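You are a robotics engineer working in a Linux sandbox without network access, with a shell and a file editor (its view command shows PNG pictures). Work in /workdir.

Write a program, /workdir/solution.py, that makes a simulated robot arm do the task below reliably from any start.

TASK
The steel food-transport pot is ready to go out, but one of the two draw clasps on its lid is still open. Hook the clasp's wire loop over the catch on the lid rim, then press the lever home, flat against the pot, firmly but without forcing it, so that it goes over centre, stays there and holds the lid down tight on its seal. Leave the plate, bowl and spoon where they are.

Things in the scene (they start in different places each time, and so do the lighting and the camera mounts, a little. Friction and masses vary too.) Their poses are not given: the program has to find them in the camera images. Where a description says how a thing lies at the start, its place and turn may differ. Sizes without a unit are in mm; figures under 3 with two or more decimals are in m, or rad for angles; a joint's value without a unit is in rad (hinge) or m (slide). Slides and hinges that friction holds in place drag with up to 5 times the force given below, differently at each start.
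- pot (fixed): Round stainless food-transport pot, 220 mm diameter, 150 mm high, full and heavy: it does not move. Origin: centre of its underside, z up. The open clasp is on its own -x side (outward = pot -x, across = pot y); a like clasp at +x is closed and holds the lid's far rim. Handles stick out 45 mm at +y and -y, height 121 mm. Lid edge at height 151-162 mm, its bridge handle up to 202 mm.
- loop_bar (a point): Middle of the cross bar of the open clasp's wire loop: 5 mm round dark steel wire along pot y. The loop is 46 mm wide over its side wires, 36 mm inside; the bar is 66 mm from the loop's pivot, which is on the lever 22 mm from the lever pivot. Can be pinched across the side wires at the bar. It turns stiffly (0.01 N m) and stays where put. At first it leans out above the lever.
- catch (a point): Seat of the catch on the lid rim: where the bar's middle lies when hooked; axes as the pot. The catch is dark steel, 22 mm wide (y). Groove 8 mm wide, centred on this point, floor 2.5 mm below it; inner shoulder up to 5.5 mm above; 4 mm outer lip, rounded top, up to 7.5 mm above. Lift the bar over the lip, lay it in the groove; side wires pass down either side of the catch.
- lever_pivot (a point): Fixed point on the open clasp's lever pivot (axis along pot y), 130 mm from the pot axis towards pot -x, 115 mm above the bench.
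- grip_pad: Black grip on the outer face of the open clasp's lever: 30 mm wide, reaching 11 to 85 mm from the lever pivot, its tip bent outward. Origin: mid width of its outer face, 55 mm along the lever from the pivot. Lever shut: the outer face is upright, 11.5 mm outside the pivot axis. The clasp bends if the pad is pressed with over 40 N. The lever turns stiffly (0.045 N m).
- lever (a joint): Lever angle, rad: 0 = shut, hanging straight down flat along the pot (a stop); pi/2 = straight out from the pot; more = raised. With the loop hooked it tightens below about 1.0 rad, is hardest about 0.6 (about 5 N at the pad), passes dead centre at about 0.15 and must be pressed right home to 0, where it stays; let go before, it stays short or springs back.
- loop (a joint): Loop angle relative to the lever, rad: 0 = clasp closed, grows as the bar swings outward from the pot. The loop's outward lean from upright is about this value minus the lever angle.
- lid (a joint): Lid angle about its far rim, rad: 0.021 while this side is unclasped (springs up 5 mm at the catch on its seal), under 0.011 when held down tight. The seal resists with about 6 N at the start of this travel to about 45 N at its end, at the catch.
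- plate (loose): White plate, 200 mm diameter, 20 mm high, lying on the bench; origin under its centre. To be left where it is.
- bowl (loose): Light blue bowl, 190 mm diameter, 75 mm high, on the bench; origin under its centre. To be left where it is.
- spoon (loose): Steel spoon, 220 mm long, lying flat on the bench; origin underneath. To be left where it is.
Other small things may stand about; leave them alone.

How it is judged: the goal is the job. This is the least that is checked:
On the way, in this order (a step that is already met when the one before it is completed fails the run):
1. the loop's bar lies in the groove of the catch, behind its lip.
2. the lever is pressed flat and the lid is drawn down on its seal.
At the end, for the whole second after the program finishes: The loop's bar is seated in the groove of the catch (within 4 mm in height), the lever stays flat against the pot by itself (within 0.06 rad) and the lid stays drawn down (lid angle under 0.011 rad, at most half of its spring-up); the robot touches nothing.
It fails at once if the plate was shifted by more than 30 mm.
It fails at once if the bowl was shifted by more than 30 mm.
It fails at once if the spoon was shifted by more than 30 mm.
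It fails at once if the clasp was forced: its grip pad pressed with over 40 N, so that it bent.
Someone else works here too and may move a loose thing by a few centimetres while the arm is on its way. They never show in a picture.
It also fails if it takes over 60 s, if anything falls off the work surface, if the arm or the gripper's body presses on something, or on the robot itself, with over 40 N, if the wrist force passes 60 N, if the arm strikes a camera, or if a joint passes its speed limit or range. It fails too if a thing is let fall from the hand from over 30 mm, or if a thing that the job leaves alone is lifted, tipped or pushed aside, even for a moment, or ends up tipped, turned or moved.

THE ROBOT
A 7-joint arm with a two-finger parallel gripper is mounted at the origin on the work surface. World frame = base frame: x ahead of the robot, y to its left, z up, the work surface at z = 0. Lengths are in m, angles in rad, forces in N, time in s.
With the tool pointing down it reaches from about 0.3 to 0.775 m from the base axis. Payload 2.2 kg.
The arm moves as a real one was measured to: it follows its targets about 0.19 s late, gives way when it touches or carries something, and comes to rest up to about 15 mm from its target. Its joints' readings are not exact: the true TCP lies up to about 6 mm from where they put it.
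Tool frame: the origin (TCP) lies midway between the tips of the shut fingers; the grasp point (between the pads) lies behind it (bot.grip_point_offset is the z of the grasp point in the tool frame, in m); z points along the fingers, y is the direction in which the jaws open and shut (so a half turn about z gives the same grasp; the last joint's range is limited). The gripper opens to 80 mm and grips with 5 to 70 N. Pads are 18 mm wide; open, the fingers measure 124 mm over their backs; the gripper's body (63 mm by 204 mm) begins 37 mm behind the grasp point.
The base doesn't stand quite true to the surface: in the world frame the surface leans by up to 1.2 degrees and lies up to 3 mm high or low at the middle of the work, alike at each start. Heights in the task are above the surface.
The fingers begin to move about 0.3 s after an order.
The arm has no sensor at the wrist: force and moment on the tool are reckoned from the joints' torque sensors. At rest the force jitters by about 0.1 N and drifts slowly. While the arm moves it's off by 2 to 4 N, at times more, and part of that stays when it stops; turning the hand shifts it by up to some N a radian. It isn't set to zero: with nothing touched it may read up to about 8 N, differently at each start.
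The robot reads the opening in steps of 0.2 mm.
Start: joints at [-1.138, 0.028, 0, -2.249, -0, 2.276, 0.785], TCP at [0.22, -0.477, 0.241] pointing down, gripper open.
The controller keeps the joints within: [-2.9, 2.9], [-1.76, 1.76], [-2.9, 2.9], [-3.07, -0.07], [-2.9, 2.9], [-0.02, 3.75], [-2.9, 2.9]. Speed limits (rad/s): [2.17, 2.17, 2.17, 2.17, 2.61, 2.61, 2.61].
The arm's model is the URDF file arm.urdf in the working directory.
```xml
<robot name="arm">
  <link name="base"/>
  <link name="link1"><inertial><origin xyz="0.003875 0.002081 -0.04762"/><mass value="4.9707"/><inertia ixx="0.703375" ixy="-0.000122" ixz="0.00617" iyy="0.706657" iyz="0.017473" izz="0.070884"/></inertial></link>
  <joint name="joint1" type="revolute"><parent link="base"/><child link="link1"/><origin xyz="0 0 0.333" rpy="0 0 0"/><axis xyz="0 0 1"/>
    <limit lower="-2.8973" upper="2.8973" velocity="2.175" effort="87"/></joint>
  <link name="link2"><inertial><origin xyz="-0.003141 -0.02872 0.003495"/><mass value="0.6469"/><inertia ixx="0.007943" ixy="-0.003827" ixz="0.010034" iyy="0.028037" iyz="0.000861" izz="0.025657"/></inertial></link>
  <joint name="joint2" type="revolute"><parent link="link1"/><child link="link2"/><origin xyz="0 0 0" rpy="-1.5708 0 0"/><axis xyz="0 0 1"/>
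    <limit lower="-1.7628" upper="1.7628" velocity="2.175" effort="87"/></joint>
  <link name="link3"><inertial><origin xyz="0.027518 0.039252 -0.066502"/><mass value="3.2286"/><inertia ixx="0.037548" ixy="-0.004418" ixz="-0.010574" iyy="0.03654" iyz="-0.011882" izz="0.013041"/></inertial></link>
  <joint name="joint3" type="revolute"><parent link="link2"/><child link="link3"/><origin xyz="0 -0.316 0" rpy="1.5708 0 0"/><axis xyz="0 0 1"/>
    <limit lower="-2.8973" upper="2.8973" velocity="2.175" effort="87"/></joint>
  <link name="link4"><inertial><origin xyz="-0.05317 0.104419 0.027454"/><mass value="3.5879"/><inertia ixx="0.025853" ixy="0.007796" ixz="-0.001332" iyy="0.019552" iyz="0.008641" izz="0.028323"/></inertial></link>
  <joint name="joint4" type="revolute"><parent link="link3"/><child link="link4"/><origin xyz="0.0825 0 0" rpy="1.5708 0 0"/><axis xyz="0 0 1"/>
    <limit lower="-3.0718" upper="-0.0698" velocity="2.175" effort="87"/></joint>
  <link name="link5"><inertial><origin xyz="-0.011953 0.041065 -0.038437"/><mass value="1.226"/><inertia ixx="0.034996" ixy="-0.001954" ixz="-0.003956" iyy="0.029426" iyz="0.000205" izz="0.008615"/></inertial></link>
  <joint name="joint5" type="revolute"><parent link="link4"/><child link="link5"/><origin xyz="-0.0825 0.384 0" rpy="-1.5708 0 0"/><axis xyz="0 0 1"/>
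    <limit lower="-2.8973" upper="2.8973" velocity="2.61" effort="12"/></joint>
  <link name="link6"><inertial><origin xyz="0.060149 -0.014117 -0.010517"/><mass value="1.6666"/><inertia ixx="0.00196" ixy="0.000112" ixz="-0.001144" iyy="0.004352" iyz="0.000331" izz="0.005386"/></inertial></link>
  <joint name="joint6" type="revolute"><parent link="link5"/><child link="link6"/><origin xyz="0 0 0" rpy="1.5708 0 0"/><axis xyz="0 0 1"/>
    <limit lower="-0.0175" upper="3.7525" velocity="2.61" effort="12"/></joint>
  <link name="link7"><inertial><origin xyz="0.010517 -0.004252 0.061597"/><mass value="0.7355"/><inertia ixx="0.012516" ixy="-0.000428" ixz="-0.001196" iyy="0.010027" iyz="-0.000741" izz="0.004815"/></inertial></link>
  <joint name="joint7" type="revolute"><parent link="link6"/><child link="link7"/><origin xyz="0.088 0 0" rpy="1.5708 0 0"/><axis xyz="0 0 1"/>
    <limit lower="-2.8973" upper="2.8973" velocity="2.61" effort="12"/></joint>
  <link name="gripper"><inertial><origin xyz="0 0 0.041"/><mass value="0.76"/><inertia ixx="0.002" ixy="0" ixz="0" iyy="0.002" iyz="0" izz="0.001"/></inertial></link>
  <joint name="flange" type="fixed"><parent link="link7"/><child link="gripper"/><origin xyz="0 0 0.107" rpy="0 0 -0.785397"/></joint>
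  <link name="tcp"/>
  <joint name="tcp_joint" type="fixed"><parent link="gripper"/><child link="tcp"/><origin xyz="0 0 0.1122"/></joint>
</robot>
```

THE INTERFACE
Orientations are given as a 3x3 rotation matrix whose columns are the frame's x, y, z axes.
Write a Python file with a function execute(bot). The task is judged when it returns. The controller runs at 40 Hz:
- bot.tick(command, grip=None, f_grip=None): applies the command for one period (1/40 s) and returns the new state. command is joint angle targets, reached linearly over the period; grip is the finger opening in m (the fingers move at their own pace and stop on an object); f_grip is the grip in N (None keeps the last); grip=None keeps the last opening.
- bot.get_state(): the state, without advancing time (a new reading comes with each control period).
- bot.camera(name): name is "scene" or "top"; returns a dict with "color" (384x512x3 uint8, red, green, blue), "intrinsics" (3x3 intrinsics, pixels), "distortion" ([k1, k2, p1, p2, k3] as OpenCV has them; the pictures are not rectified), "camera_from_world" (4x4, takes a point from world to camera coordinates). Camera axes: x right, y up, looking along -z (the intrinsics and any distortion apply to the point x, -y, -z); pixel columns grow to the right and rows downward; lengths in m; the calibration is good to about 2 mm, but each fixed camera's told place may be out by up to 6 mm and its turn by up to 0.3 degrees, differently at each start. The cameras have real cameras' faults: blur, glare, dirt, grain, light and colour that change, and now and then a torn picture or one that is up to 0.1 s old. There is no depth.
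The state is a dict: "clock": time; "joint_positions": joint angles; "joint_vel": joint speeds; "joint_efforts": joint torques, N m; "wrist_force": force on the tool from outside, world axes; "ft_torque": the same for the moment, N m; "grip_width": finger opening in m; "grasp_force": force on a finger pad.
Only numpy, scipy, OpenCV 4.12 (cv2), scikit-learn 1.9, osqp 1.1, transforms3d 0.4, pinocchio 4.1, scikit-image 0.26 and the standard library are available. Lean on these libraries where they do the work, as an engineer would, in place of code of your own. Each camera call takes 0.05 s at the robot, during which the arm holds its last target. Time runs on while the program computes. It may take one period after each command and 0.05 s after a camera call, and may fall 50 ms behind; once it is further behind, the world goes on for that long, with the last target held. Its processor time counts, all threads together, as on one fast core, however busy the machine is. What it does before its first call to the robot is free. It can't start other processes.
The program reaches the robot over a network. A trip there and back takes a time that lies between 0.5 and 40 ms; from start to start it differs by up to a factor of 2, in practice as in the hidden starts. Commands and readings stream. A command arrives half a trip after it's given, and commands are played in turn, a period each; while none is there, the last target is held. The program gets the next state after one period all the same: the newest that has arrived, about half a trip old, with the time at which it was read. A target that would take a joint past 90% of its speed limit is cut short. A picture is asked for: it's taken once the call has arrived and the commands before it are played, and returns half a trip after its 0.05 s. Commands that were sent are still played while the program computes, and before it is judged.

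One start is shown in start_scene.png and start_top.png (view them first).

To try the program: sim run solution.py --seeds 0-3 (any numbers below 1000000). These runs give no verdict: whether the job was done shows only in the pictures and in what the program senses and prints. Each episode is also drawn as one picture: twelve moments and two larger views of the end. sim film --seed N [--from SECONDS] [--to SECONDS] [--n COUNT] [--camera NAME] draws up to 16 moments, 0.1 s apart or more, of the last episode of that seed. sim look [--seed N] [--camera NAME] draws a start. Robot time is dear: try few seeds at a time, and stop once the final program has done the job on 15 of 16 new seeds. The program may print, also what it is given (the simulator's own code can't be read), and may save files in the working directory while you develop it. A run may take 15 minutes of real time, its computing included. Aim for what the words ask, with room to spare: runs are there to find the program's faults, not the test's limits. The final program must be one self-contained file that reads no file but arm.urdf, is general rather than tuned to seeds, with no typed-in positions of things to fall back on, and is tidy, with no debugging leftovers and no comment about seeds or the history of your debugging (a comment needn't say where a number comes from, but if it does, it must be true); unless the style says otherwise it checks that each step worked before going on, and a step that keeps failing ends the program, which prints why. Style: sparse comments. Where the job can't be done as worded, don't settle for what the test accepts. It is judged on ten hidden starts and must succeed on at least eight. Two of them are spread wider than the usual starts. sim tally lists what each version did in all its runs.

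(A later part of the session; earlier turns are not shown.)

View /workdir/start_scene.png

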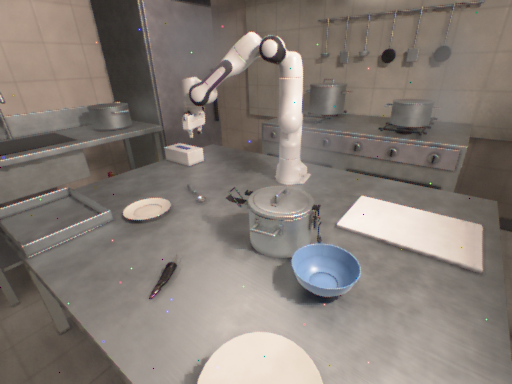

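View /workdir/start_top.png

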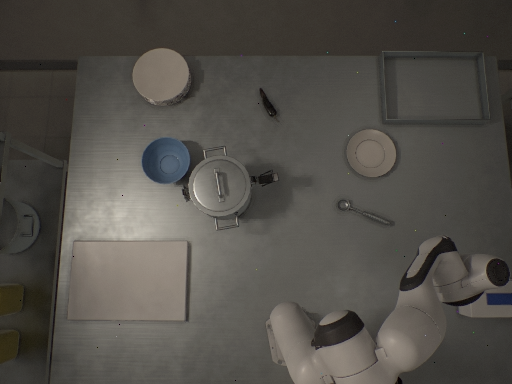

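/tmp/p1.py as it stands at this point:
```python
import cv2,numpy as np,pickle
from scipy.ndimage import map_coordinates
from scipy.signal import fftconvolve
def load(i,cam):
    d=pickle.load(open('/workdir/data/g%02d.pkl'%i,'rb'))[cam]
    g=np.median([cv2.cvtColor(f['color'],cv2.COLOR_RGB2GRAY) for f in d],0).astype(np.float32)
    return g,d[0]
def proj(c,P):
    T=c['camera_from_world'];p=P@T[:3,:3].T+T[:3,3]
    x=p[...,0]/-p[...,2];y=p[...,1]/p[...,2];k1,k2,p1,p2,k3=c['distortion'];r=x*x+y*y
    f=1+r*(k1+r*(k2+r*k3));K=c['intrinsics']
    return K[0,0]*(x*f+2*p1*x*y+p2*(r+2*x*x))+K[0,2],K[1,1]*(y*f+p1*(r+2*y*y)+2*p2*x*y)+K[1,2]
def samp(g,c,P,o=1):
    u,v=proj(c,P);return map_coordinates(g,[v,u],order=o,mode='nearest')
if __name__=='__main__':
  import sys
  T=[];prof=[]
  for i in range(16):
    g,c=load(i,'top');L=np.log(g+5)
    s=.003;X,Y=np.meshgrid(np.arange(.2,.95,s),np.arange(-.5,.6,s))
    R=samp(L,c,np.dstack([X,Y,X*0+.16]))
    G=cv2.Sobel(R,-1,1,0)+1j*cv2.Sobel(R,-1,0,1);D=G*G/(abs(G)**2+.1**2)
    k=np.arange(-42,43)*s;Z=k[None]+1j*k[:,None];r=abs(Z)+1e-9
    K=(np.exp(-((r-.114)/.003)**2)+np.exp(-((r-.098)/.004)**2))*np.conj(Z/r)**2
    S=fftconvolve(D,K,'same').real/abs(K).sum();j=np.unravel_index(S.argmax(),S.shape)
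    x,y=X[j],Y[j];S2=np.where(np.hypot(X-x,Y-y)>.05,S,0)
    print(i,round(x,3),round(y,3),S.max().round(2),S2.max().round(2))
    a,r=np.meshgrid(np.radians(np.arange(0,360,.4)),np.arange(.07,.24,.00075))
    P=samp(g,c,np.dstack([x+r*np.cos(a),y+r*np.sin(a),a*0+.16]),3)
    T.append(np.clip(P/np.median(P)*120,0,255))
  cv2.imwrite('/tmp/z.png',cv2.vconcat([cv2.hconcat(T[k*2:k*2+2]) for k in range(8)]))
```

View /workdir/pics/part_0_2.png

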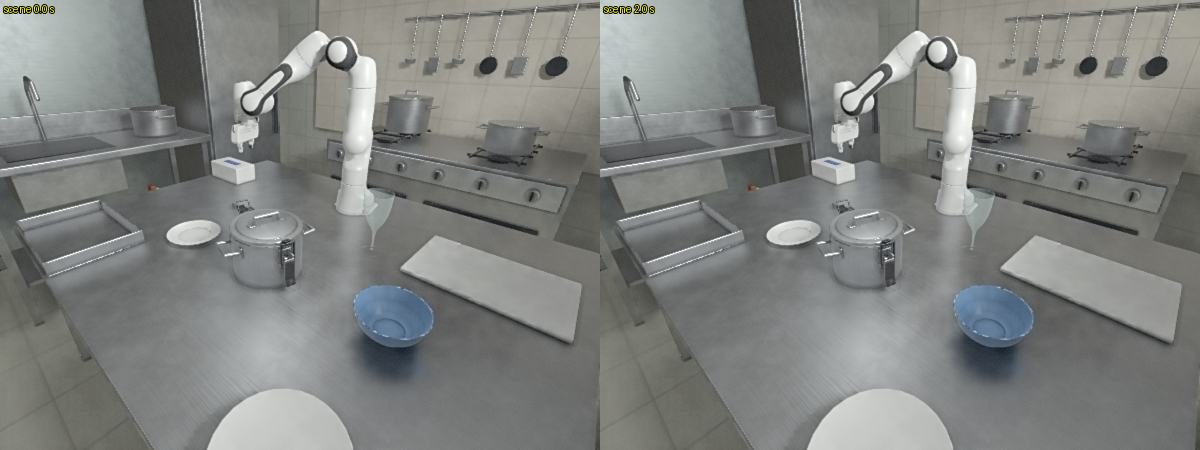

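```bash
cd /workdir; cat > /tmp/p2.py <<'E'
import sys;sys.path.insert(0,'/tmp')
from p1 import *
from scipy.ndimage import maximum_filter
from scipy.optimize import minimize
def W(p,Q):
    x,y,a=p[:3];c,s=np.cos(a),np.sin(a);Q=np.asarray(Q,float)
    return np.stack([x+c*Q[...,0]-s*Q[...,1],y+s*Q[...,0]+c*Q[...,1],Q[...,2]],-1)
def patch(u0,u1,v0,v1,z):
    return np.array([(u,v,z) for u in np.linspace(u0,u1,5) for v in np.linspace(v0,v1,4)])
def find(g,c):
    L=np.log(g+5)
    s=.003;X,Y=np.meshgrid(np.arange(.2,.95,s),np.arange(-.5,.6,s))
    R=samp(L,c,np.dstack([X,Y,X*0+.16]))
    G=cv2.Sobel(R,-1,1,0)+1j*cv2.Sobel(R,-1,0,1);D=G*G/(abs(G)**2+.1**2)
    k=np.arange(-42,43)*s;Z=k[None]+1j*k[:,None];r=abs(Z)+1e-9
    K=(np.exp(-((r-.111)/.003)**2)+np.exp(-((r-.095)/.004)**2))*np.conj(Z/r)**2
    S=fftconvolve(D,K,'same').real/abs(K).sum()
    pk=np.flatnonzero((S==maximum_filter(S,7)));pk=pk[np.argsort(-S.flat[pk])[:25]]
    dark=cv2.morphologyEx(cv2.GaussianBlur(L,(0,0),.7),cv2.MORPH_BLACKHAT,cv2.getStructuringElement(cv2.MORPH_ELLIPSE,(15,15)))
    parts=[patch(.117,.13,-.008,.008,.162),patch(-.135,-.117,-.01,.01,.15),patch(.145,.19,-.01,.01,.13)]
    res=[]
    A=np.radians(np.arange(0,360,2.))
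    for j in pk:
        x,y=X.flat[j],Y.flat[j]
        d=np.array([samp(dark,c,W((x,y,A[:,None]),np.broadcast_to(q,(len(A),)+q.shape))).mean(1) for q in parts])
        sc=np.prod(np.maximum(d,0),0)**(1/3)
        res.append((S.flat[j]*sc.max(),x,y,A[sc.argmax()],S.flat[j]))
    res.sort(reverse=True)
    return res
if __name__=='__main__':
  out=[]
  for i in range(16):
    g,c=load(i,'top');res=find(g,c);b=res[0]
    print(i,np.round(b,3),np.round([r for r in res if np.hypot(r[1]-b[1],r[2]-b[2])>.03][0],3))
    L=np.log(g+5);Ls=cv2.GaussianBlur(L,(0,0),.5)
    t=np.linspace(0,2*np.pi,180,endpoint=False)
    def ring(p,r,z): return samp(Ls,c,np.stack([p[0]+r*np.cos(t),p[1]+r*np.sin(t),t*0+z],-1))
    def cost(p):
        p=p/1e3
        e=np.abs(ring(p,.113,.16)-ring(p,.109,.16));v=np.minimum(ring(p,.099,.162),ring(p,.091,.162))-ring(p,.095,.162)
        return -np.tanh(e/.1).mean()-np.tanh(v/.1).mean()
    p=minimize(cost,np.array(b[1:3])*1e3,method='Nelder-Mead',options=dict(initial_simplex=np.array(b[1:3])*1e3+[[0,0],[2,0],[0,2]],xatol=.05)).x/1e3
    out.append((p[0],p[1],b[3]))
  pickle.dump(out,open('/tmp/poses.pkl','wb'))
  U,V=np.meshgrid(np.arange(-.17,.25,.0005),np.arange(-.17,.17,.0005))
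  for z in (.16,.121):
    M=[]
    for i in range(16):
      g,c=load(i,'top');P=samp(g,c,W(out[i],np.dstack([U,V,U*0+z])),3);M.append(P/np.median(P)*120)
    im=np.clip(np.mean(M,0)*1.4,0,255).astype(np.uint8)
    for k in range(0,840,40): im[:6,k+20]=255;im[337:343,k+20]=255
    for k in range(0,680,40): im[k+20,:6]=255
    cv2.imwrite('/tmp/m%d.png'%(z*1000),im)
  cv2.imwrite('/tmp/z.png',cv2.hconcat([cv2.imread('/tmp/m160.png'),cv2.imread('/tmp/m121.png')]))
E
python /tmp/p2.py
```

View /tmp/z.png

```text
0 [0.416 0.56  0.148 5.166 0.626] [ 0.052  0.824 -0.428  0.663  0.256]
1 [0.337 0.602 0.139 4.363 0.586] [0.048 0.563 0.136 4.573 0.286]
2 [0.36  0.467 0.199 4.852 0.718] [0.057 0.917 0.481 0.873 0.33 ]
3 [0.399 0.503 0.145 4.433 0.688] [ 0.028  0.851 -0.44   0.384  0.225]
4 [0.335 0.632 0.058 4.573 0.625] [ 0.055  0.605 -0.305  5.864  0.564]
5 [0.406 0.599 0.073 4.433 0.539] [0.119 0.557 0.076 4.677 0.344]
6 [0.441 0.455 0.076 4.573 0.732] [0.038 0.914 0.481 0.908 0.325]
7 [0.508 0.482 0.079 5.027 0.706] [0.03  0.425 0.427 3.56  0.41 ]
8 [0.57  0.617 0.13  4.677 0.703] [0.056 0.575 0.13  1.222 0.259]
9 [0.399 0.644 0.13  5.027 0.64 ] [ 0.08   0.326 -0.314  4.119  0.615]
10 [0.26  0.503 0.106 4.398 0.654] [ 0.024  0.842 -0.437  0.454  0.225]
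11 [0.393 0.542 0.136 4.503 0.676] [0.042 0.911 0.484 0.908 0.327]
12 [0.514 0.617 0.097 4.503 0.644] [ 0.05   0.542 -0.203  1.257  0.174]
13 [0.398 0.602 0.247 4.573 0.654] [0.056 0.929 0.487 0.733 0.298]
14 [0.483 0.566 0.169 5.096 0.706] [0.078 0.53  0.163 5.271 0.327]
15 [0.439 0.539 0.199 4.398 0.691] [0.055 0.458 0.406 5.62  0.459]
```

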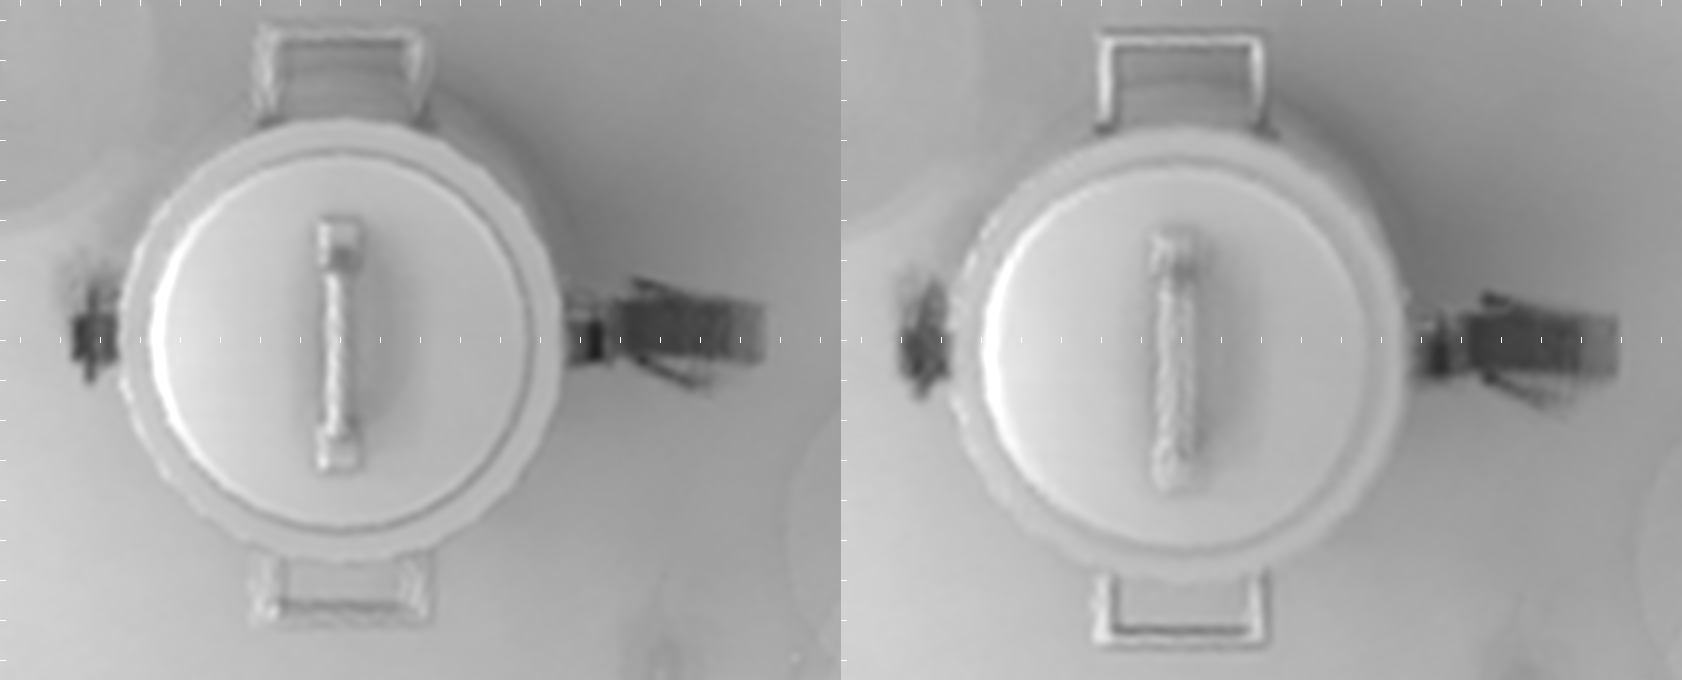

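```bash
cd /workdir; cat > /tmp/p3.py <<'E'
import sys;sys.path.insert(0,'/tmp')
from p2 import *
poses=pickle.load(open('/tmp/poses.pkl','rb'))
T=[]
for i in range(16):
  row=[]
  for cam in ('top','scene'):
    g,c=load(i,cam);u,v=proj(c,W(poses[i],[.165,0,.15]));u,v=int(u),int(v)
    r=g[v-19:v+19,u-22:u+22];r=np.clip(r/np.median(r)*150,0,255).astype(np.uint8)
    r=cv2.resize(r,None,fx=7,fy=7,interpolation=cv2.INTER_CUBIC);r=cv2.cvtColor(r,cv2.COLOR_GRAY2BGR)
    for q in ([.1234,0,.166],[.13,0,.115]):
      a,b=proj(c,W(poses[i],q));cv2.circle(r,(int((a-u+22+.5)*7),int((b-v+19+.5)*7)),2,(0,0,255),-1)
    row.append(r)
  T.append(cv2.hconcat(row))
T+= [T[0]*0]*2
cv2.imwrite('/tmp/z.png',cv2.vconcat([cv2.hconcat(T[k*3:k*3+3]) for k in range(6)]))
E
python /tmp/p3.py
```

View /tmp/z.png

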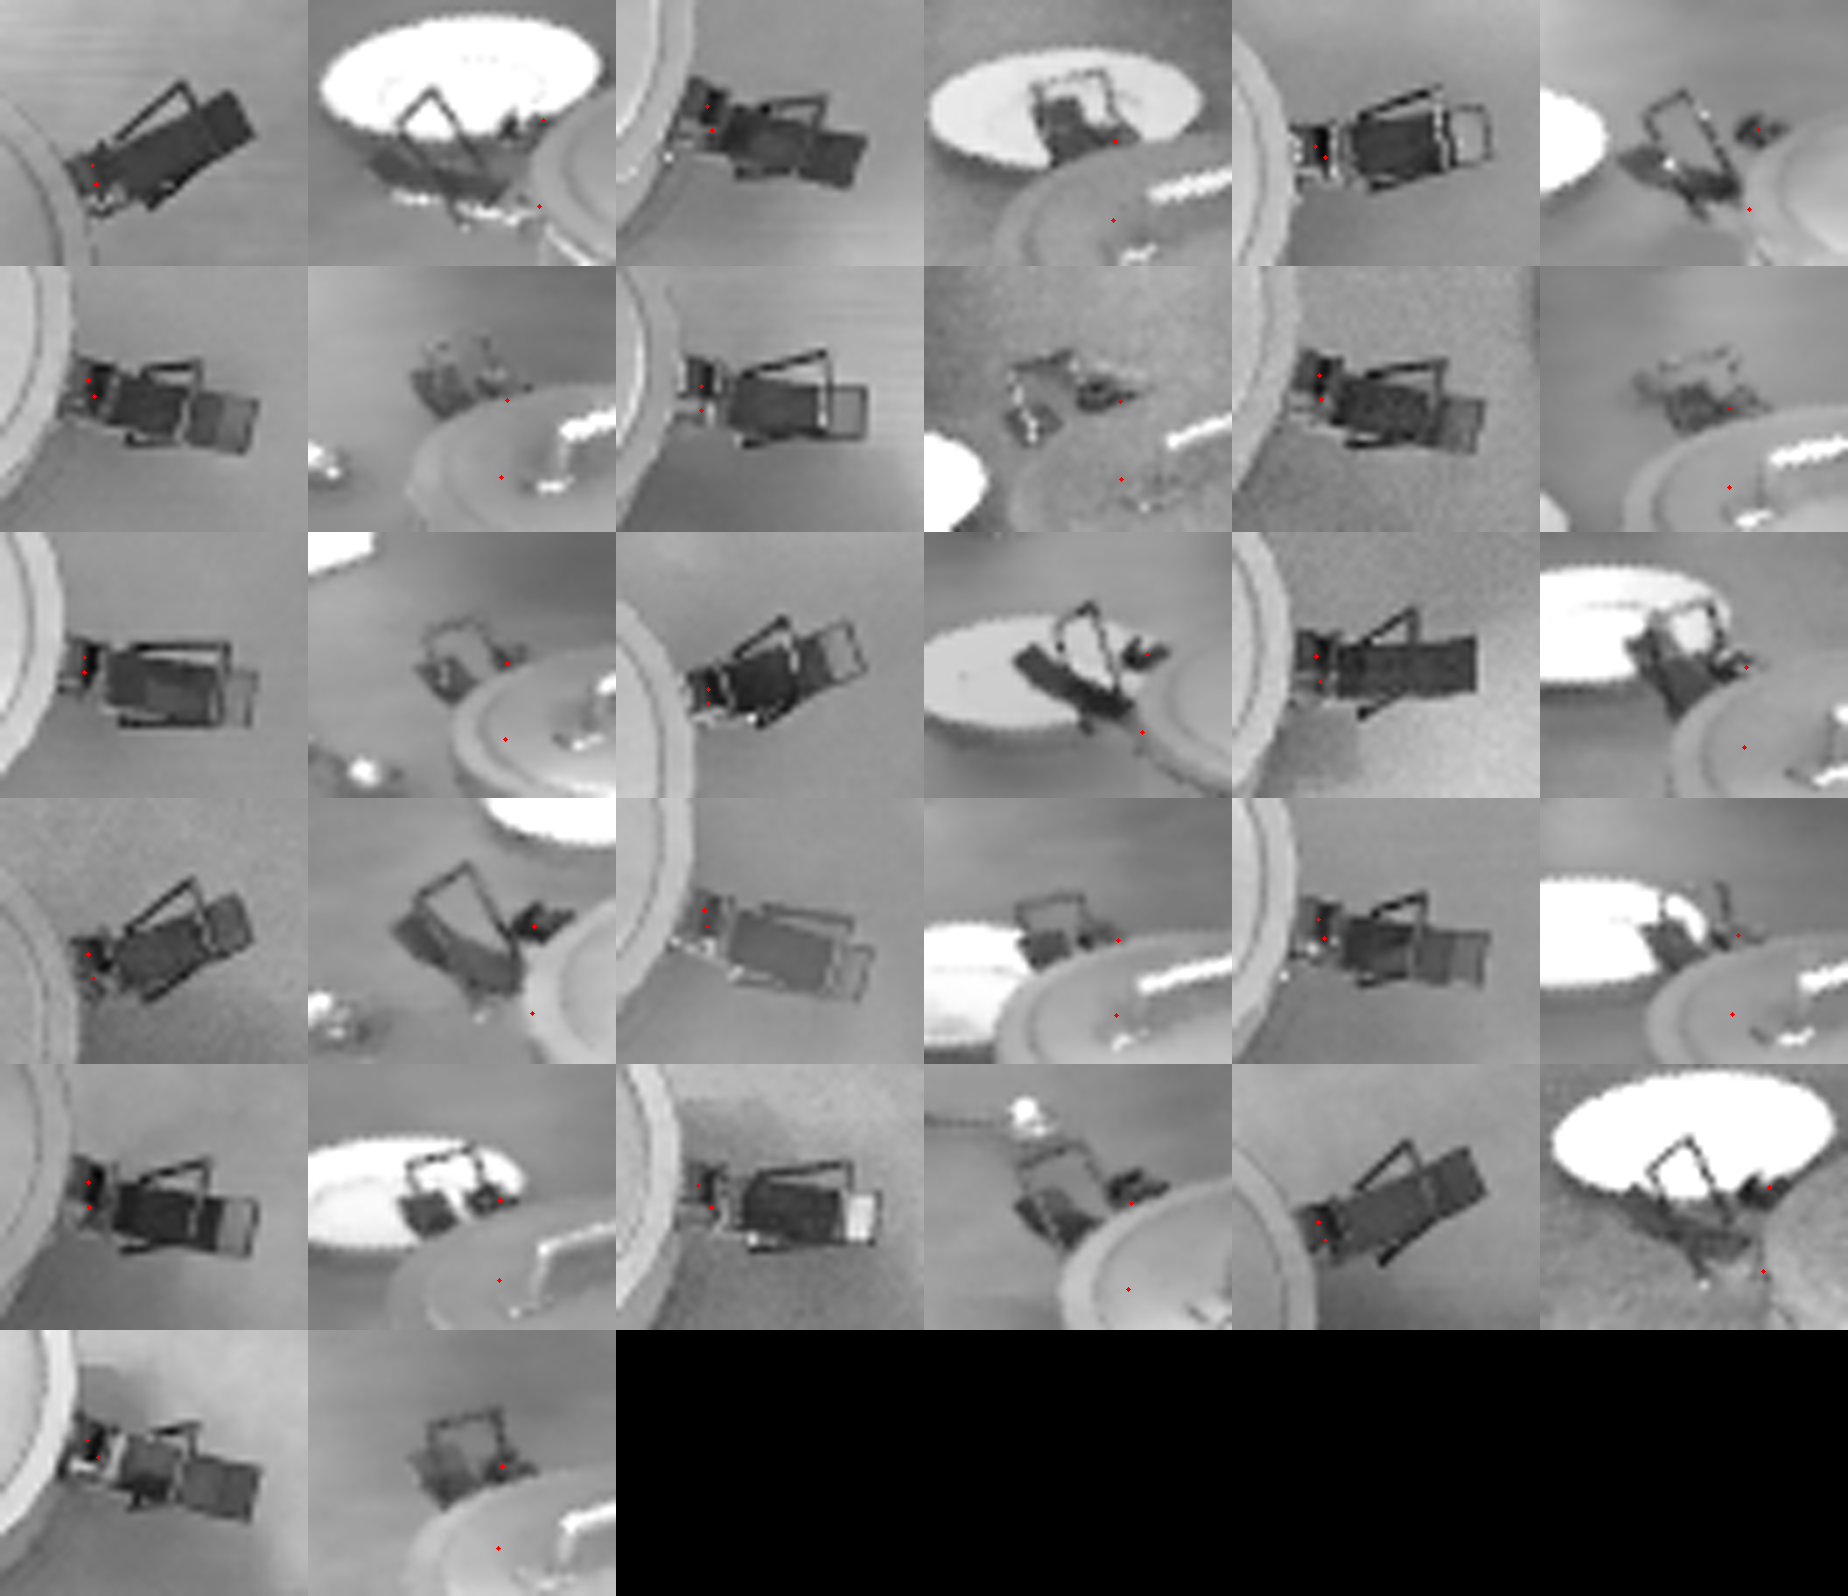

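```bash
cd /workdir; cat > vis.py <<'E'
import time

import cv2
import numpy as np
from scipy.ndimage import map_coordinates, maximum_filter
from scipy.optimize import minimize
from scipy.signal import fftconvolve

# Pot frame: u from the pot's axis out through the open clasp, v across, z up.
LID_R, LID_RING_R, LID_Z = 0.111, 0.095, 0.160
PIVOT = np.array([0.130, 0.0, 0.115])
SEAT = np.array([0.1235, 0.0, 0.164])
CRANK, LOOP_LEN, LOOP_WIDTH, PAD_FACE = 0.022, 0.066, 0.046, 0.0115
U, V, Z = np.eye(3)


class Failure(Exception):
    pass


def on_lever(lever, along, out=0.0):
    s, c = np.sin(lever), np.cos(lever)
    return PIVOT + along * np.array([s, 0, -c]) + out * np.array([c, 0, s])


def bar_at(lever, lean):
    return on_lever(lever, CRANK) + LOOP_LEN * np.array([np.sin(lean), 0, np.cos(lean)])


def to_world(pose, p):
    x, y, yaw = pose
    c, s = np.cos(yaw), np.sin(yaw)
    u, v, z = np.moveaxis(np.asarray(p, float), -1, 0)
    return np.stack(np.broadcast_arrays(x + c * u - s * v, y + s * u + c * v, z), -1)


def circle(radius, z, n=120):
    a = np.linspace(0, 2 * np.pi, n, endpoint=False)
    return np.stack([radius * np.cos(a), radius * np.sin(a), np.full(n, z)], -1)


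def box(us, vs, zs):
    return np.array([(u, v, z) for u in us for v in vs for z in zs])


def descend(cost, x0, steps, rounds=150):
    x0, steps = np.asarray(x0, float), np.asarray(steps, float)
    n = len(x0)
    fit = minimize(lambda d: cost(x0 + d * steps), np.zeros(n), method="Nelder-Mead",
                   options=dict(initial_simplex=np.vstack([np.zeros(n), np.eye(n)]),
                                xatol=0.03, fatol=1, maxfev=rounds))
    return x0 + fit.x * steps, fit.fun


class View:
    """The median of several pictures from one camera."""

    def __init__(self, shots):
        self.cal = shots[0]
        grey = [cv2.cvtColor(s["color"], cv2.COLOR_RGB2GRAY) for s in shots]
        self.log = np.log(np.median(grey, 0).astype(np.float32) + 5)
        self.smooth = cv2.GaussianBlur(self.log, (0, 0), 0.5)

    def pixels(self, points):
        T, K = self.cal["camera_from_world"], self.cal["intrinsics"]
        k1, k2, p1, p2, k3 = self.cal["distortion"]
        p = points @ T[:3, :3].T + T[:3, 3]
        x, y = -p[..., 0] / p[..., 2], p[..., 1] / p[..., 2]
        r = x * x + y * y
        f = 1 + r * (k1 + r * (k2 + r * k3))
        xd = x * f + 2 * p1 * x * y + p2 * (r + 2 * x * x)
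        yd = y * f + 2 * p2 * x * y + p1 * (r + 2 * y * y)
        return np.stack([K[0, 0] * xd + K[0, 2], K[1, 1] * yd + K[1, 2]], -1)

    def sample(self, points, image=None):
        px = self.pixels(points)
        image = self.smooth if image is None else image
        return map_coordinates(image, [px[..., 1], px[..., 0]], order=1, mode="nearest")

    def darkness(self, size):
        kernel = cv2.getStructuringElement(cv2.MORPH_ELLIPSE, (size, size))
        return cv2.morphologyEx(self.smooth, cv2.MORPH_BLACKHAT, kernel)


def find_pot(top):
    """Pose (x, y, yaw) of the lid's two rings with a dark clasp at either side."""
    step = 0.003
    xs, ys = np.meshgrid(np.arange(0.2, 0.9, step), np.arange(-0.6, 0.6, step))
    plan = top.sample(np.dstack([xs, ys, np.full_like(xs, LID_Z)]), top.log)
    grad = cv2.Sobel(plan, -1, 1, 0) + 1j * cv2.Sobel(plan, -1, 0, 1)
    k = np.arange(-42, 43) * step
    offset = k[None] + 1j * k[:, None]
    r = abs(offset) + 1e-9
    kernel = np.exp(-((r - LID_R) / 0.003) ** 2) + np.exp(-((r - LID_RING_R) / 0.004) ** 2)
    rings = fftconvolve(grad ** 2 / (abs(grad) ** 2 + 0.01),
                        kernel * np.conj(offset / r) ** 2, "same").real / kernel.sum()
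    peaks = np.flatnonzero(rings == maximum_filter(rings, 7))
    peaks = peaks[np.argsort(-rings.flat[peaks])[:20]]

    dark = top.darkness(15)
    across = np.linspace(-0.009, 0.009, 4)
    parts = np.array([box(np.linspace(a, b, 5), across, [z]) for a, b, z in
                      [(0.117, 0.130, 0.162), (-0.135, -0.117, 0.150), (0.145, 0.190, 0.130)]])
    yaws = np.radians(np.arange(0, 360, 2.0))
    found = []
    for i in peaks:
        x, y = xs.flat[i], ys.flat[i]
        seen = top.sample(to_world((x, y, yaws[:, None, None]), parts), dark)
        clasps = np.cbrt(seen.mean(2).prod(1))
        found.append((rings.flat[i] * clasps.max(), x, y, yaws[clasps.argmax()]))
    score, *pose = max(found)
    if score < 0.12:
        raise Failure("the pot was not found in the top picture")

    lid = np.array([circle(LID_R + 0.002, LID_Z), circle(LID_R - 0.002, LID_Z)] +
                   [circle(LID_RING_R + d, LID_Z + 0.002) for d in (-0.004, 0, 0.004)])
    legs = np.array([box([u - 0.005, u, u + 0.005], [v], [0.121]) for u in (-0.039, 0.039)
                     for v in np.outer([-1, 1], np.linspace(0.125, 0.146, 8)).flat])
    catches = np.array([box([u], [s * 0.014, s * 0.008], [0.164])
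                        for u in (-0.131, -0.117, 0.118, 0.123, 0.128) for s in (-1, 1)])

    def misfit(p):
        out, inside, a, valley, b = top.sample(to_world(p, lid))
        left, leg, right = top.sample(to_world(p, legs)).T
        beside, on = top.sample(to_world(p, catches)).T
        return -(np.tanh(abs(out - inside) / 0.1).mean()
                 + np.tanh((np.minimum(a, b) - valley) / 0.1).mean()
                 + 0.5 * np.tanh((leg - (left + right) / 2) / 0.3).mean()
                 + 0.3 * np.tanh((beside - on) / 0.6).mean())

    return descend(misfit, pose, [0.002, 0.002, 0.02])[0]


TIP = [0.069, 0.085, 0.007]
class ClaspPicture:
    """Compares one view with drawings of the open clasp."""
    FINE = 5

    def __init__(self, view, pose):
        self.view, self.pose = view, pose
        span = view.pixels(to_world(pose, box([0.11, 0.225], [-0.03, 0.03], [0.06, 0.2])))
        self.corner = np.floor(span.min(0)).astype(int) - 3
        self.size = np.ceil(span.max(0)).astype(int) + 3 - self.corner
        centre = tuple(self.corner + (self.size - 1) / 2)
        log, thin, wide = (cv2.getRectSubPix(a, tuple(self.size), centre)
                           for a in (view.log, view.darkness(5), view.darkness(19)))
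        lid = self.paint([self.project(circle(LID_R + 0.002, LID_Z, 32))])
        self.outside = lid < 0.05
        bench = np.median((log + wide)[self.outside])
        shade = np.maximum(np.minimum(log + wide, bench) - log, 0)
        seen = 1 - np.exp(-np.maximum(shade, 0.8 * thin))
        self.seen = seen[self.outside] / max(np.percentile(seen[self.outside], 97), 0.05)

    def project(self, points, shift=0.0):
        return self.view.pixels(to_world(self.pose, points)) + shift - self.corner

    def paint(self, shapes):
        canvas = np.zeros(self.size[::-1] * self.FINE, np.uint8)
        for px in shapes:
            fine = np.int32(((px + 0.5) * self.FINE - 0.5) * 16)
            cv2.fillConvexPoly(canvas, cv2.convexHull(fine), 255, shift=4)
        small = cv2.resize(canvas, tuple(self.size), interpolation=cv2.INTER_AREA)
        return cv2.GaussianBlur(small.astype(np.float32) / 255, (3, 3), 0.5)

    def layers(self, lever, lean, shift):
        def slab(a, b, half, sides):
            return [p + s * half * V + d for p in (a, b) for s in (-1, 1) for d in sides]

        def wire(a, b):
            return [p + d for p in (a, b) for d in 0.002 * np.array([U, V, Z, -U, -V, -Z])]

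        under = on_lever(lever, 0, -0.004) - PIVOT
        root, bend = on_lever(lever, 0.011, PAD_FACE), on_lever(lever, TIP[0], PAD_FACE)
        tip = on_lever(lever, TIP[1], PAD_FACE + TIP[2])
        hinge, bar, side = on_lever(lever, CRANK), bar_at(lever, lean), 0.0205 * V
        shapes = [slab(root, bend, 0.0146, [0, under]), slab(bend, tip, 0.0146, [0, under]),
                  box([0.113, 0.131], [-0.0106, 0.0106], [0.158, 0.169]),
                  slab(PIVOT - 0.018 * U, on_lever(lever, 0.011), 0.0146, [0.005 * Z, -0.005 * Z]),
                  wire(hinge + side, bar + side), wire(hinge - side, bar - side),
                  wire(bar - side, bar + side), wire(hinge - side, hinge + side)]
        px = self.project(np.vstack(shapes), shift)
        px = np.split(px, np.cumsum([len(s) for s in shapes])[:-1])
        pad, tip, catch, mount, wires, bar = (
            self.paint(s)[self.outside] for s in (px[:1], px[1:2], px[2:3], px[3:4], px[4:], px[6:7]))
        body = np.minimum(pad + tip, 1)
        free = np.maximum(1 - body - catch, 0)
        return np.stack([pad, body - pad, catch * (1 - body), mount * free, wires * free,
                         bar * body, np.ones_like(pad)], 1)

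    def misfit(self, lever, lean, shift=0.0):
        """Mean squared residual, with each part's darkness free to differ a little from the usual."""
        A = self.layers(lever, lean, shift)
        usual = np.array([0.85, 0.6, 0.8, 0.4, 0.8, -0.1, 0.05])
        hold = np.array([10, 3, 5, 2, 20, 5, 0])
        rest = self.seen - A @ usual
        gain = np.linalg.solve(A.T @ A + np.diag(hold), A.T @ rest)
        self.model = A @ (usual + gain)
        return rest @ rest - gain @ A.T @ rest
E
cat > /tmp/p4.py <<'E'
import sys;sys.path.insert(0,'/workdir')
import pickle,vis
from vis import *
def show(P,*a):
    P.misfit(*a);o=np.zeros(P.outside.shape);m=o.copy();o[P.outside]=P.seen;m[P.outside]=P.model
    im=np.clip(np.dstack([m,o,m])*230,0,255).astype(np.uint8)
    c=np.zeros((56,62,3),np.uint8);im=im[:56,:62];c[:im.shape[0],:im.shape[1]]=im
    return cv2.resize(c,None,fx=5,fy=5,interpolation=cv2.INTER_CUBIC)
T=[]
for i in range(16):
    d=pickle.load(open('/workdir/data/g%02d.pkl'%i,'rb'));t0=time.time()
    top,sc=View(d['top']),View(d['scene']);pose=find_pot(top);t1=time.time()
    A,B=ClaspPicture(top,pose),ClaspPicture(sc,pose)
    g=min((A.misfit(a,b),a,b) for a in np.arange(1.1,2.4,.15) for b in np.arange(0,1.4,.1))
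    x,f=descend(lambda p:A.misfit(p[0],p[1],p[2:]),[g[1],g[2],0,0],[.1,.06,.4,.4]);t2=time.time()
    g=min((B.misfit(x[0],x[1],np.array([a,b])),a,b) for a in range(-4,5) for b in range(-4,5))
    y,f2=descend(lambda p:B.misfit(p[0],p[1],p[2:]),[x[0],x[1],g[1],g[2]],[.1,.06,.6,.6]);t3=time.time()
    print(i,pose.round(4),x.round(2),round(f,1),(bar_at(*x[:2])*1e3).round(1)[::2],'|',y.round(2),round(f2,1),(bar_at(*y[:2])*1e3).round(1)[::2],np.round([t1-t0,t2-t1,t3-t2],2))
    T.append(cv2.hconcat([show(A,x[0],x[1],x[2:]),show(B,y[0],y[1],y[2:])]))
T+= [T[0]*0]*2
cv2.imwrite('/tmp/z.png',cv2.vconcat([cv2.hconcat(T[k*3:k*3+3]) for k in range(6)]))
E
OMP_NUM_THREADS=1 python /tmp/p4.py
```

View /tmp/z.png

```text
0 [0.561  0.1484 5.1422] [ 1.82  0.43  0.11 -0.12] 9.4 [178.9 180.4] | [ 1.77  0.47 -3.86  2.05] 48.2 [181.2 178.4] [0.07 0.1  0.06]
1 [0.6012 0.1391 4.3715] [1.86 0.43 0.28 0.02] 17.7 [178.4 181.4] | [ 1.85  0.51  0.19 -0.42] 42.8 [183.3 178.6] [0.07 0.11 0.08]
2 [0.4655 0.1994 4.8565] [ 1.37  0.59  0.09 -0.05] 19.1 [188.3 165.4] | [1.52 0.61 0.15 0.09] 41.3 [189.6 168.2] [0.06 0.11 0.1 ]
3 [0.5045 0.1439 4.4251] [ 1.78  0.35  0.59 -0.06] 14.1 [174.4 181.6] | [ 1.77  0.43 -0.73 -1.19] 52.0 [179.2 179.3] [0.06 0.11 0.07]
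4 [0.6306 0.0577 4.6021] [1.54 0.57 0.26 0.09] 21.2 [187.8 169.8] | [ 1.46  0.91 -2.33 -1.9 ] 89.6 [203.8 153.4] [0.07 0.1  0.09]
5 [0.5971 0.0742 4.4369] [1.8  0.47 0.6  0.04] 23.6 [181.3 178.9] | [ 1.7   0.59  1.16 -0.6 ] 41.3 [188.4 172.7] [0.07 0.11 0.09]
6 [0.4544 0.0762 4.557 ] [1.58 0.64 0.44 0.15] 14.4 [191.5 168.2] | [ 1.64  0.67  1.07 -0.45] 95.3 [192.7 168.5] [0.06 0.11 0.07]
7 [0.4815 0.0797 5.035 ] [1.76 0.28 0.11 0.1 ] 13.4 [170.1 182.6] | [ 1.84  0.32 -0.41 -0.03] 47.4 [171.7 183.6] [0.06 0.11 0.08]
8 [0.6168 0.131  4.6861] [ 1.89  0.3   0.34 -0.36] 20.2 [170.3 185. ] | [ 1.91  0.27 -1.63  0.24] 67.3 [168.1 186. ] [0.08 0.11 0.08]
9 [0.6431 0.1324 5.0255] [1.75 0.48 0.5  0.06] 14.3 [182.3 177.4] | [ 1.78  0.42  0.79 -0.58] 49.9 [178.4 179.8] [0.07 0.12 0.09]
10 [0.5037 0.1076 4.3846] [1.55 0.7  0.44 0.01] 25.7 [194.4 165.1] | [ 1.51  0.87 -2.44 -1.38] 42.1 [202.5 156.2] [0.06 0.11 0.08]
11 [0.5409 0.1345 4.4862] [ 1.72  0.33  0.31 -0.13] 14.5 [173.1 180.6] | [ 1.74  0.33 -0.72  1.02] 63.3 [172.9 181.2] [0.07 0.11 0.07]
12 [0.6182 0.096  4.5154] [1.64 0.43 0.21 0.38] 12.5 [179.2 176.6] | [ 1.62  0.43 -0.73  0.18] 31.8 [179.6 176.1] [0.07 0.12 0.07]
13 [0.6047 0.2473 4.5837] [ 1.38  0.8   0.51 -0.04] 17.4 [198.9 156.9] | [ 1.48  0.86  0.99 -2.96] 47.7 [201.8 156.2] [0.07 0.11 0.08]
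14 [0.5664 0.172  5.1012] [1.76 0.37 0.97 0.26] 16.3 [175.6 180.6] | [ 1.77  0.37 -0.93  0.38] 63.5 [175.3 180.8] [0.06 0.12 0.08]
15 [0.5388 0.2019 4.4051] [1.66 0.31 0.58 0.31] 29.4 [172.1 179.8] | [1.75 0.26 0.85 0.58] 13.6 [168.6 182.7] [0.07 0.11 0.08]
```

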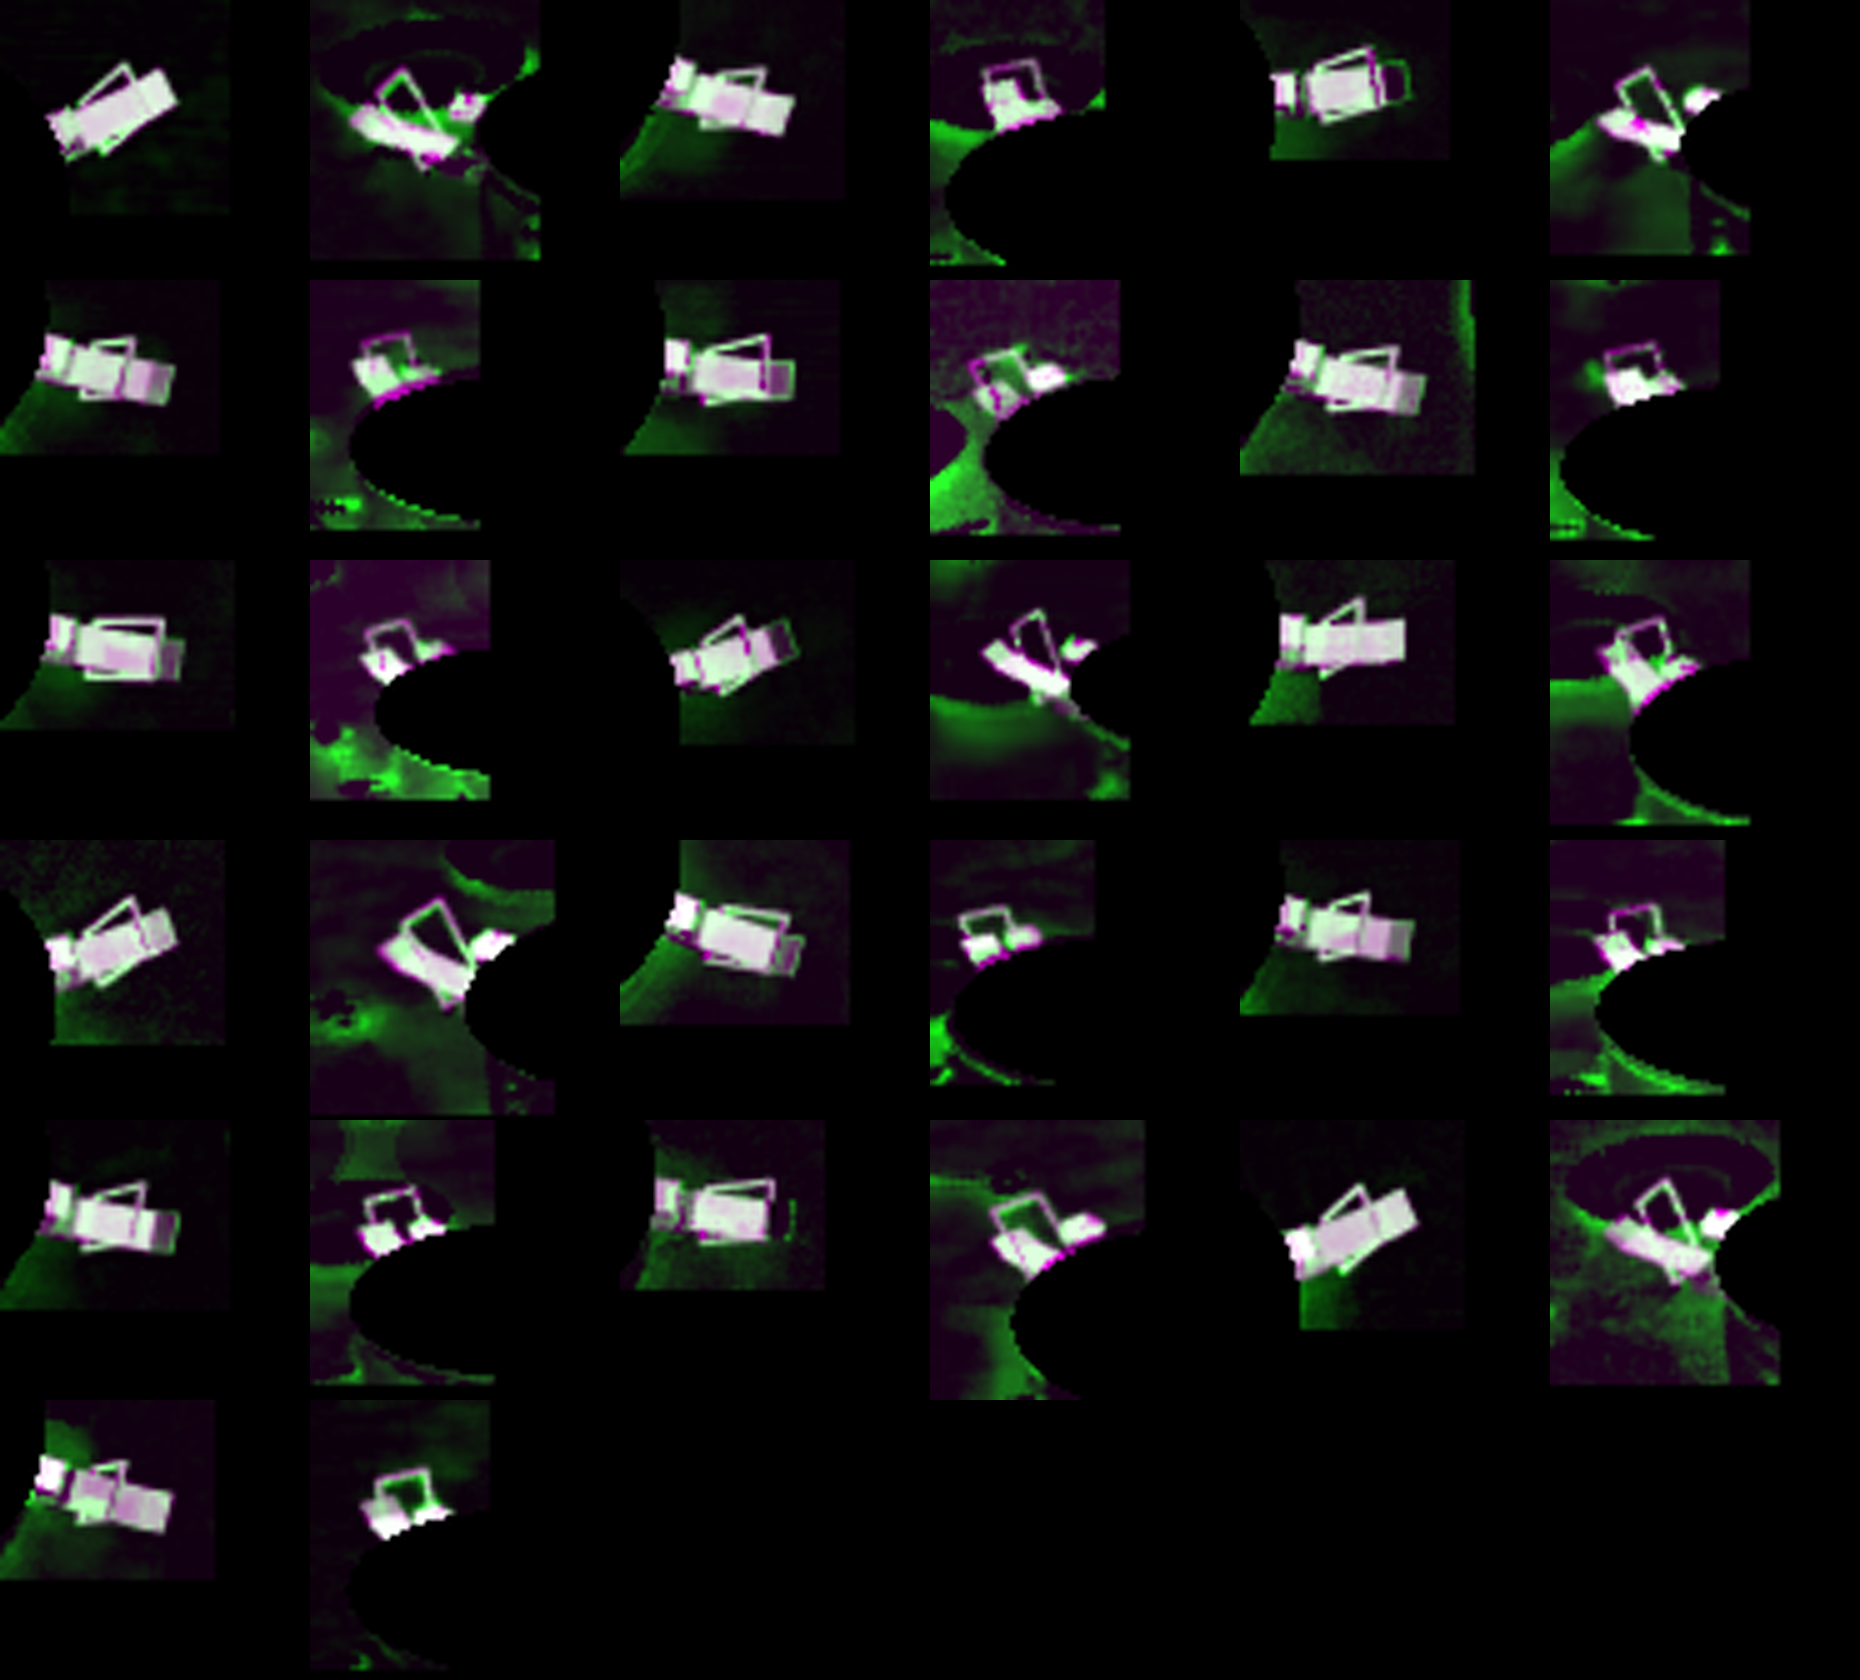

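```bash
cd /workdir; cat > t1.py <<'E'
import pickle, pinocchio as pin
DT=1/40
def execute(bot):
    m=pin.buildModelFromUrdf('arm.urdf');d=m.createData();F=m.getFrameId('tcp')
    def fk(q):
        pin.framesForwardKinematics(m,d,q);return d.oMf[F].translation.copy(),d.oMf[F].rotation.copy()
    def ik(p,R,q,n=30):
        for _ in range(n):
            p0,R0=fk(q);e=np.r_[p-p0,pin.log3(R@R0.T)]
            J=pin.computeFrameJacobian(m,d,q,F,pin.LOCAL_WORLD_ALIGNED)
            dq=J.T@np.linalg.solve(J@J.T+1e-4*np.eye(6),e);q=q+dq*min(1,.3/max(abs(dq).max(),1e-9))
        return q
    top=View([bot.camera('top') for _ in range(4)]);pose=find_pot(top);print(pose)
    yaw=pose[2];u=np.array([np.cos(yaw),np.sin(yaw),0]);v=np.cross(Z,u)
    R=np.c_[np.cross(v,-Z),v,-Z]
    log=[];q=bot.get_state()['joint_positions'].copy()
    def tick(qc):
        s=bot.tick(qc,grip=0.,f_grip=20);log.append((s['clock'],qc,s['joint_positions'],fk(qc)[0],fk(s['joint_positions'])[0],s['wrist_force'],s['joint_efforts'],s['grip_width'],s['joint_vel']));return s
    p=to_world(pose,[.06,0,.26]);q1=ik(p,R,np.array([0,0,0,-2.2,0,2.2,-.7]));print(q1)
    for t in np.linspace(0,1,100): tick(q+(q1-q)*(3*t*t-2*t**3))
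    q=q1
    for _ in range(40): tick(q)
    for dlt,T in ((u*.03,1.5),(-u*.03,1.5),(v*.03,1.5),(-v*.03,1.5),(Z*.03,1.5),(-Z*.03,1.5),(-Z*.05,1)):
        for t in range(int(T*40)):
            p=p+dlt/int(T*40);q=ik(p,R,q,2);s=tick(q)
        for _ in range(24): s=tick(q)
    f0=s['wrist_force'].copy()
    for _ in range(200):
        p=p-Z*.02/40;q=ik(p,R,q,2);s=tick(q)
        if s['wrist_force'][2]-f0[2]>14: break
    for _ in range(30): tick(q)
    for _ in range(80):
        p=p+Z*.02/40;q=ik(p,R,q,2);s=tick(q)
    pickle.dump((pose,log),open('data/t1.pkl','wb'))
E
cat vis.py t1.py > run1.py; sim run run1.py --seeds 0; python -c "import matplotlib; print('mpl')"
```

```text
seed 0: ran (25.0 s)
  peaks (forces smoothed over 0.04 s; joint_speed as a share of its limit): {'wrist_N': 15.71, 'joint_speed': 0.34}
  printed:
    [0.60120426 0.13908376 4.37156503]
    [ 0.07864128  0.17531167  0.06507697 -2.00101119 -0.01380047  2.17591473
     -0.29400229]
seed 0 drawn, picture: /workdir/pics/film_17_0.png
1 run
Traceback (most recent call last):
  File "<string>", line 1, in <module>
    import matplotlib; print('mpl')
    ^^^^^^^^^^^^^^^^^
ModuleNotFoundError: No module named 'matplotlib'
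```

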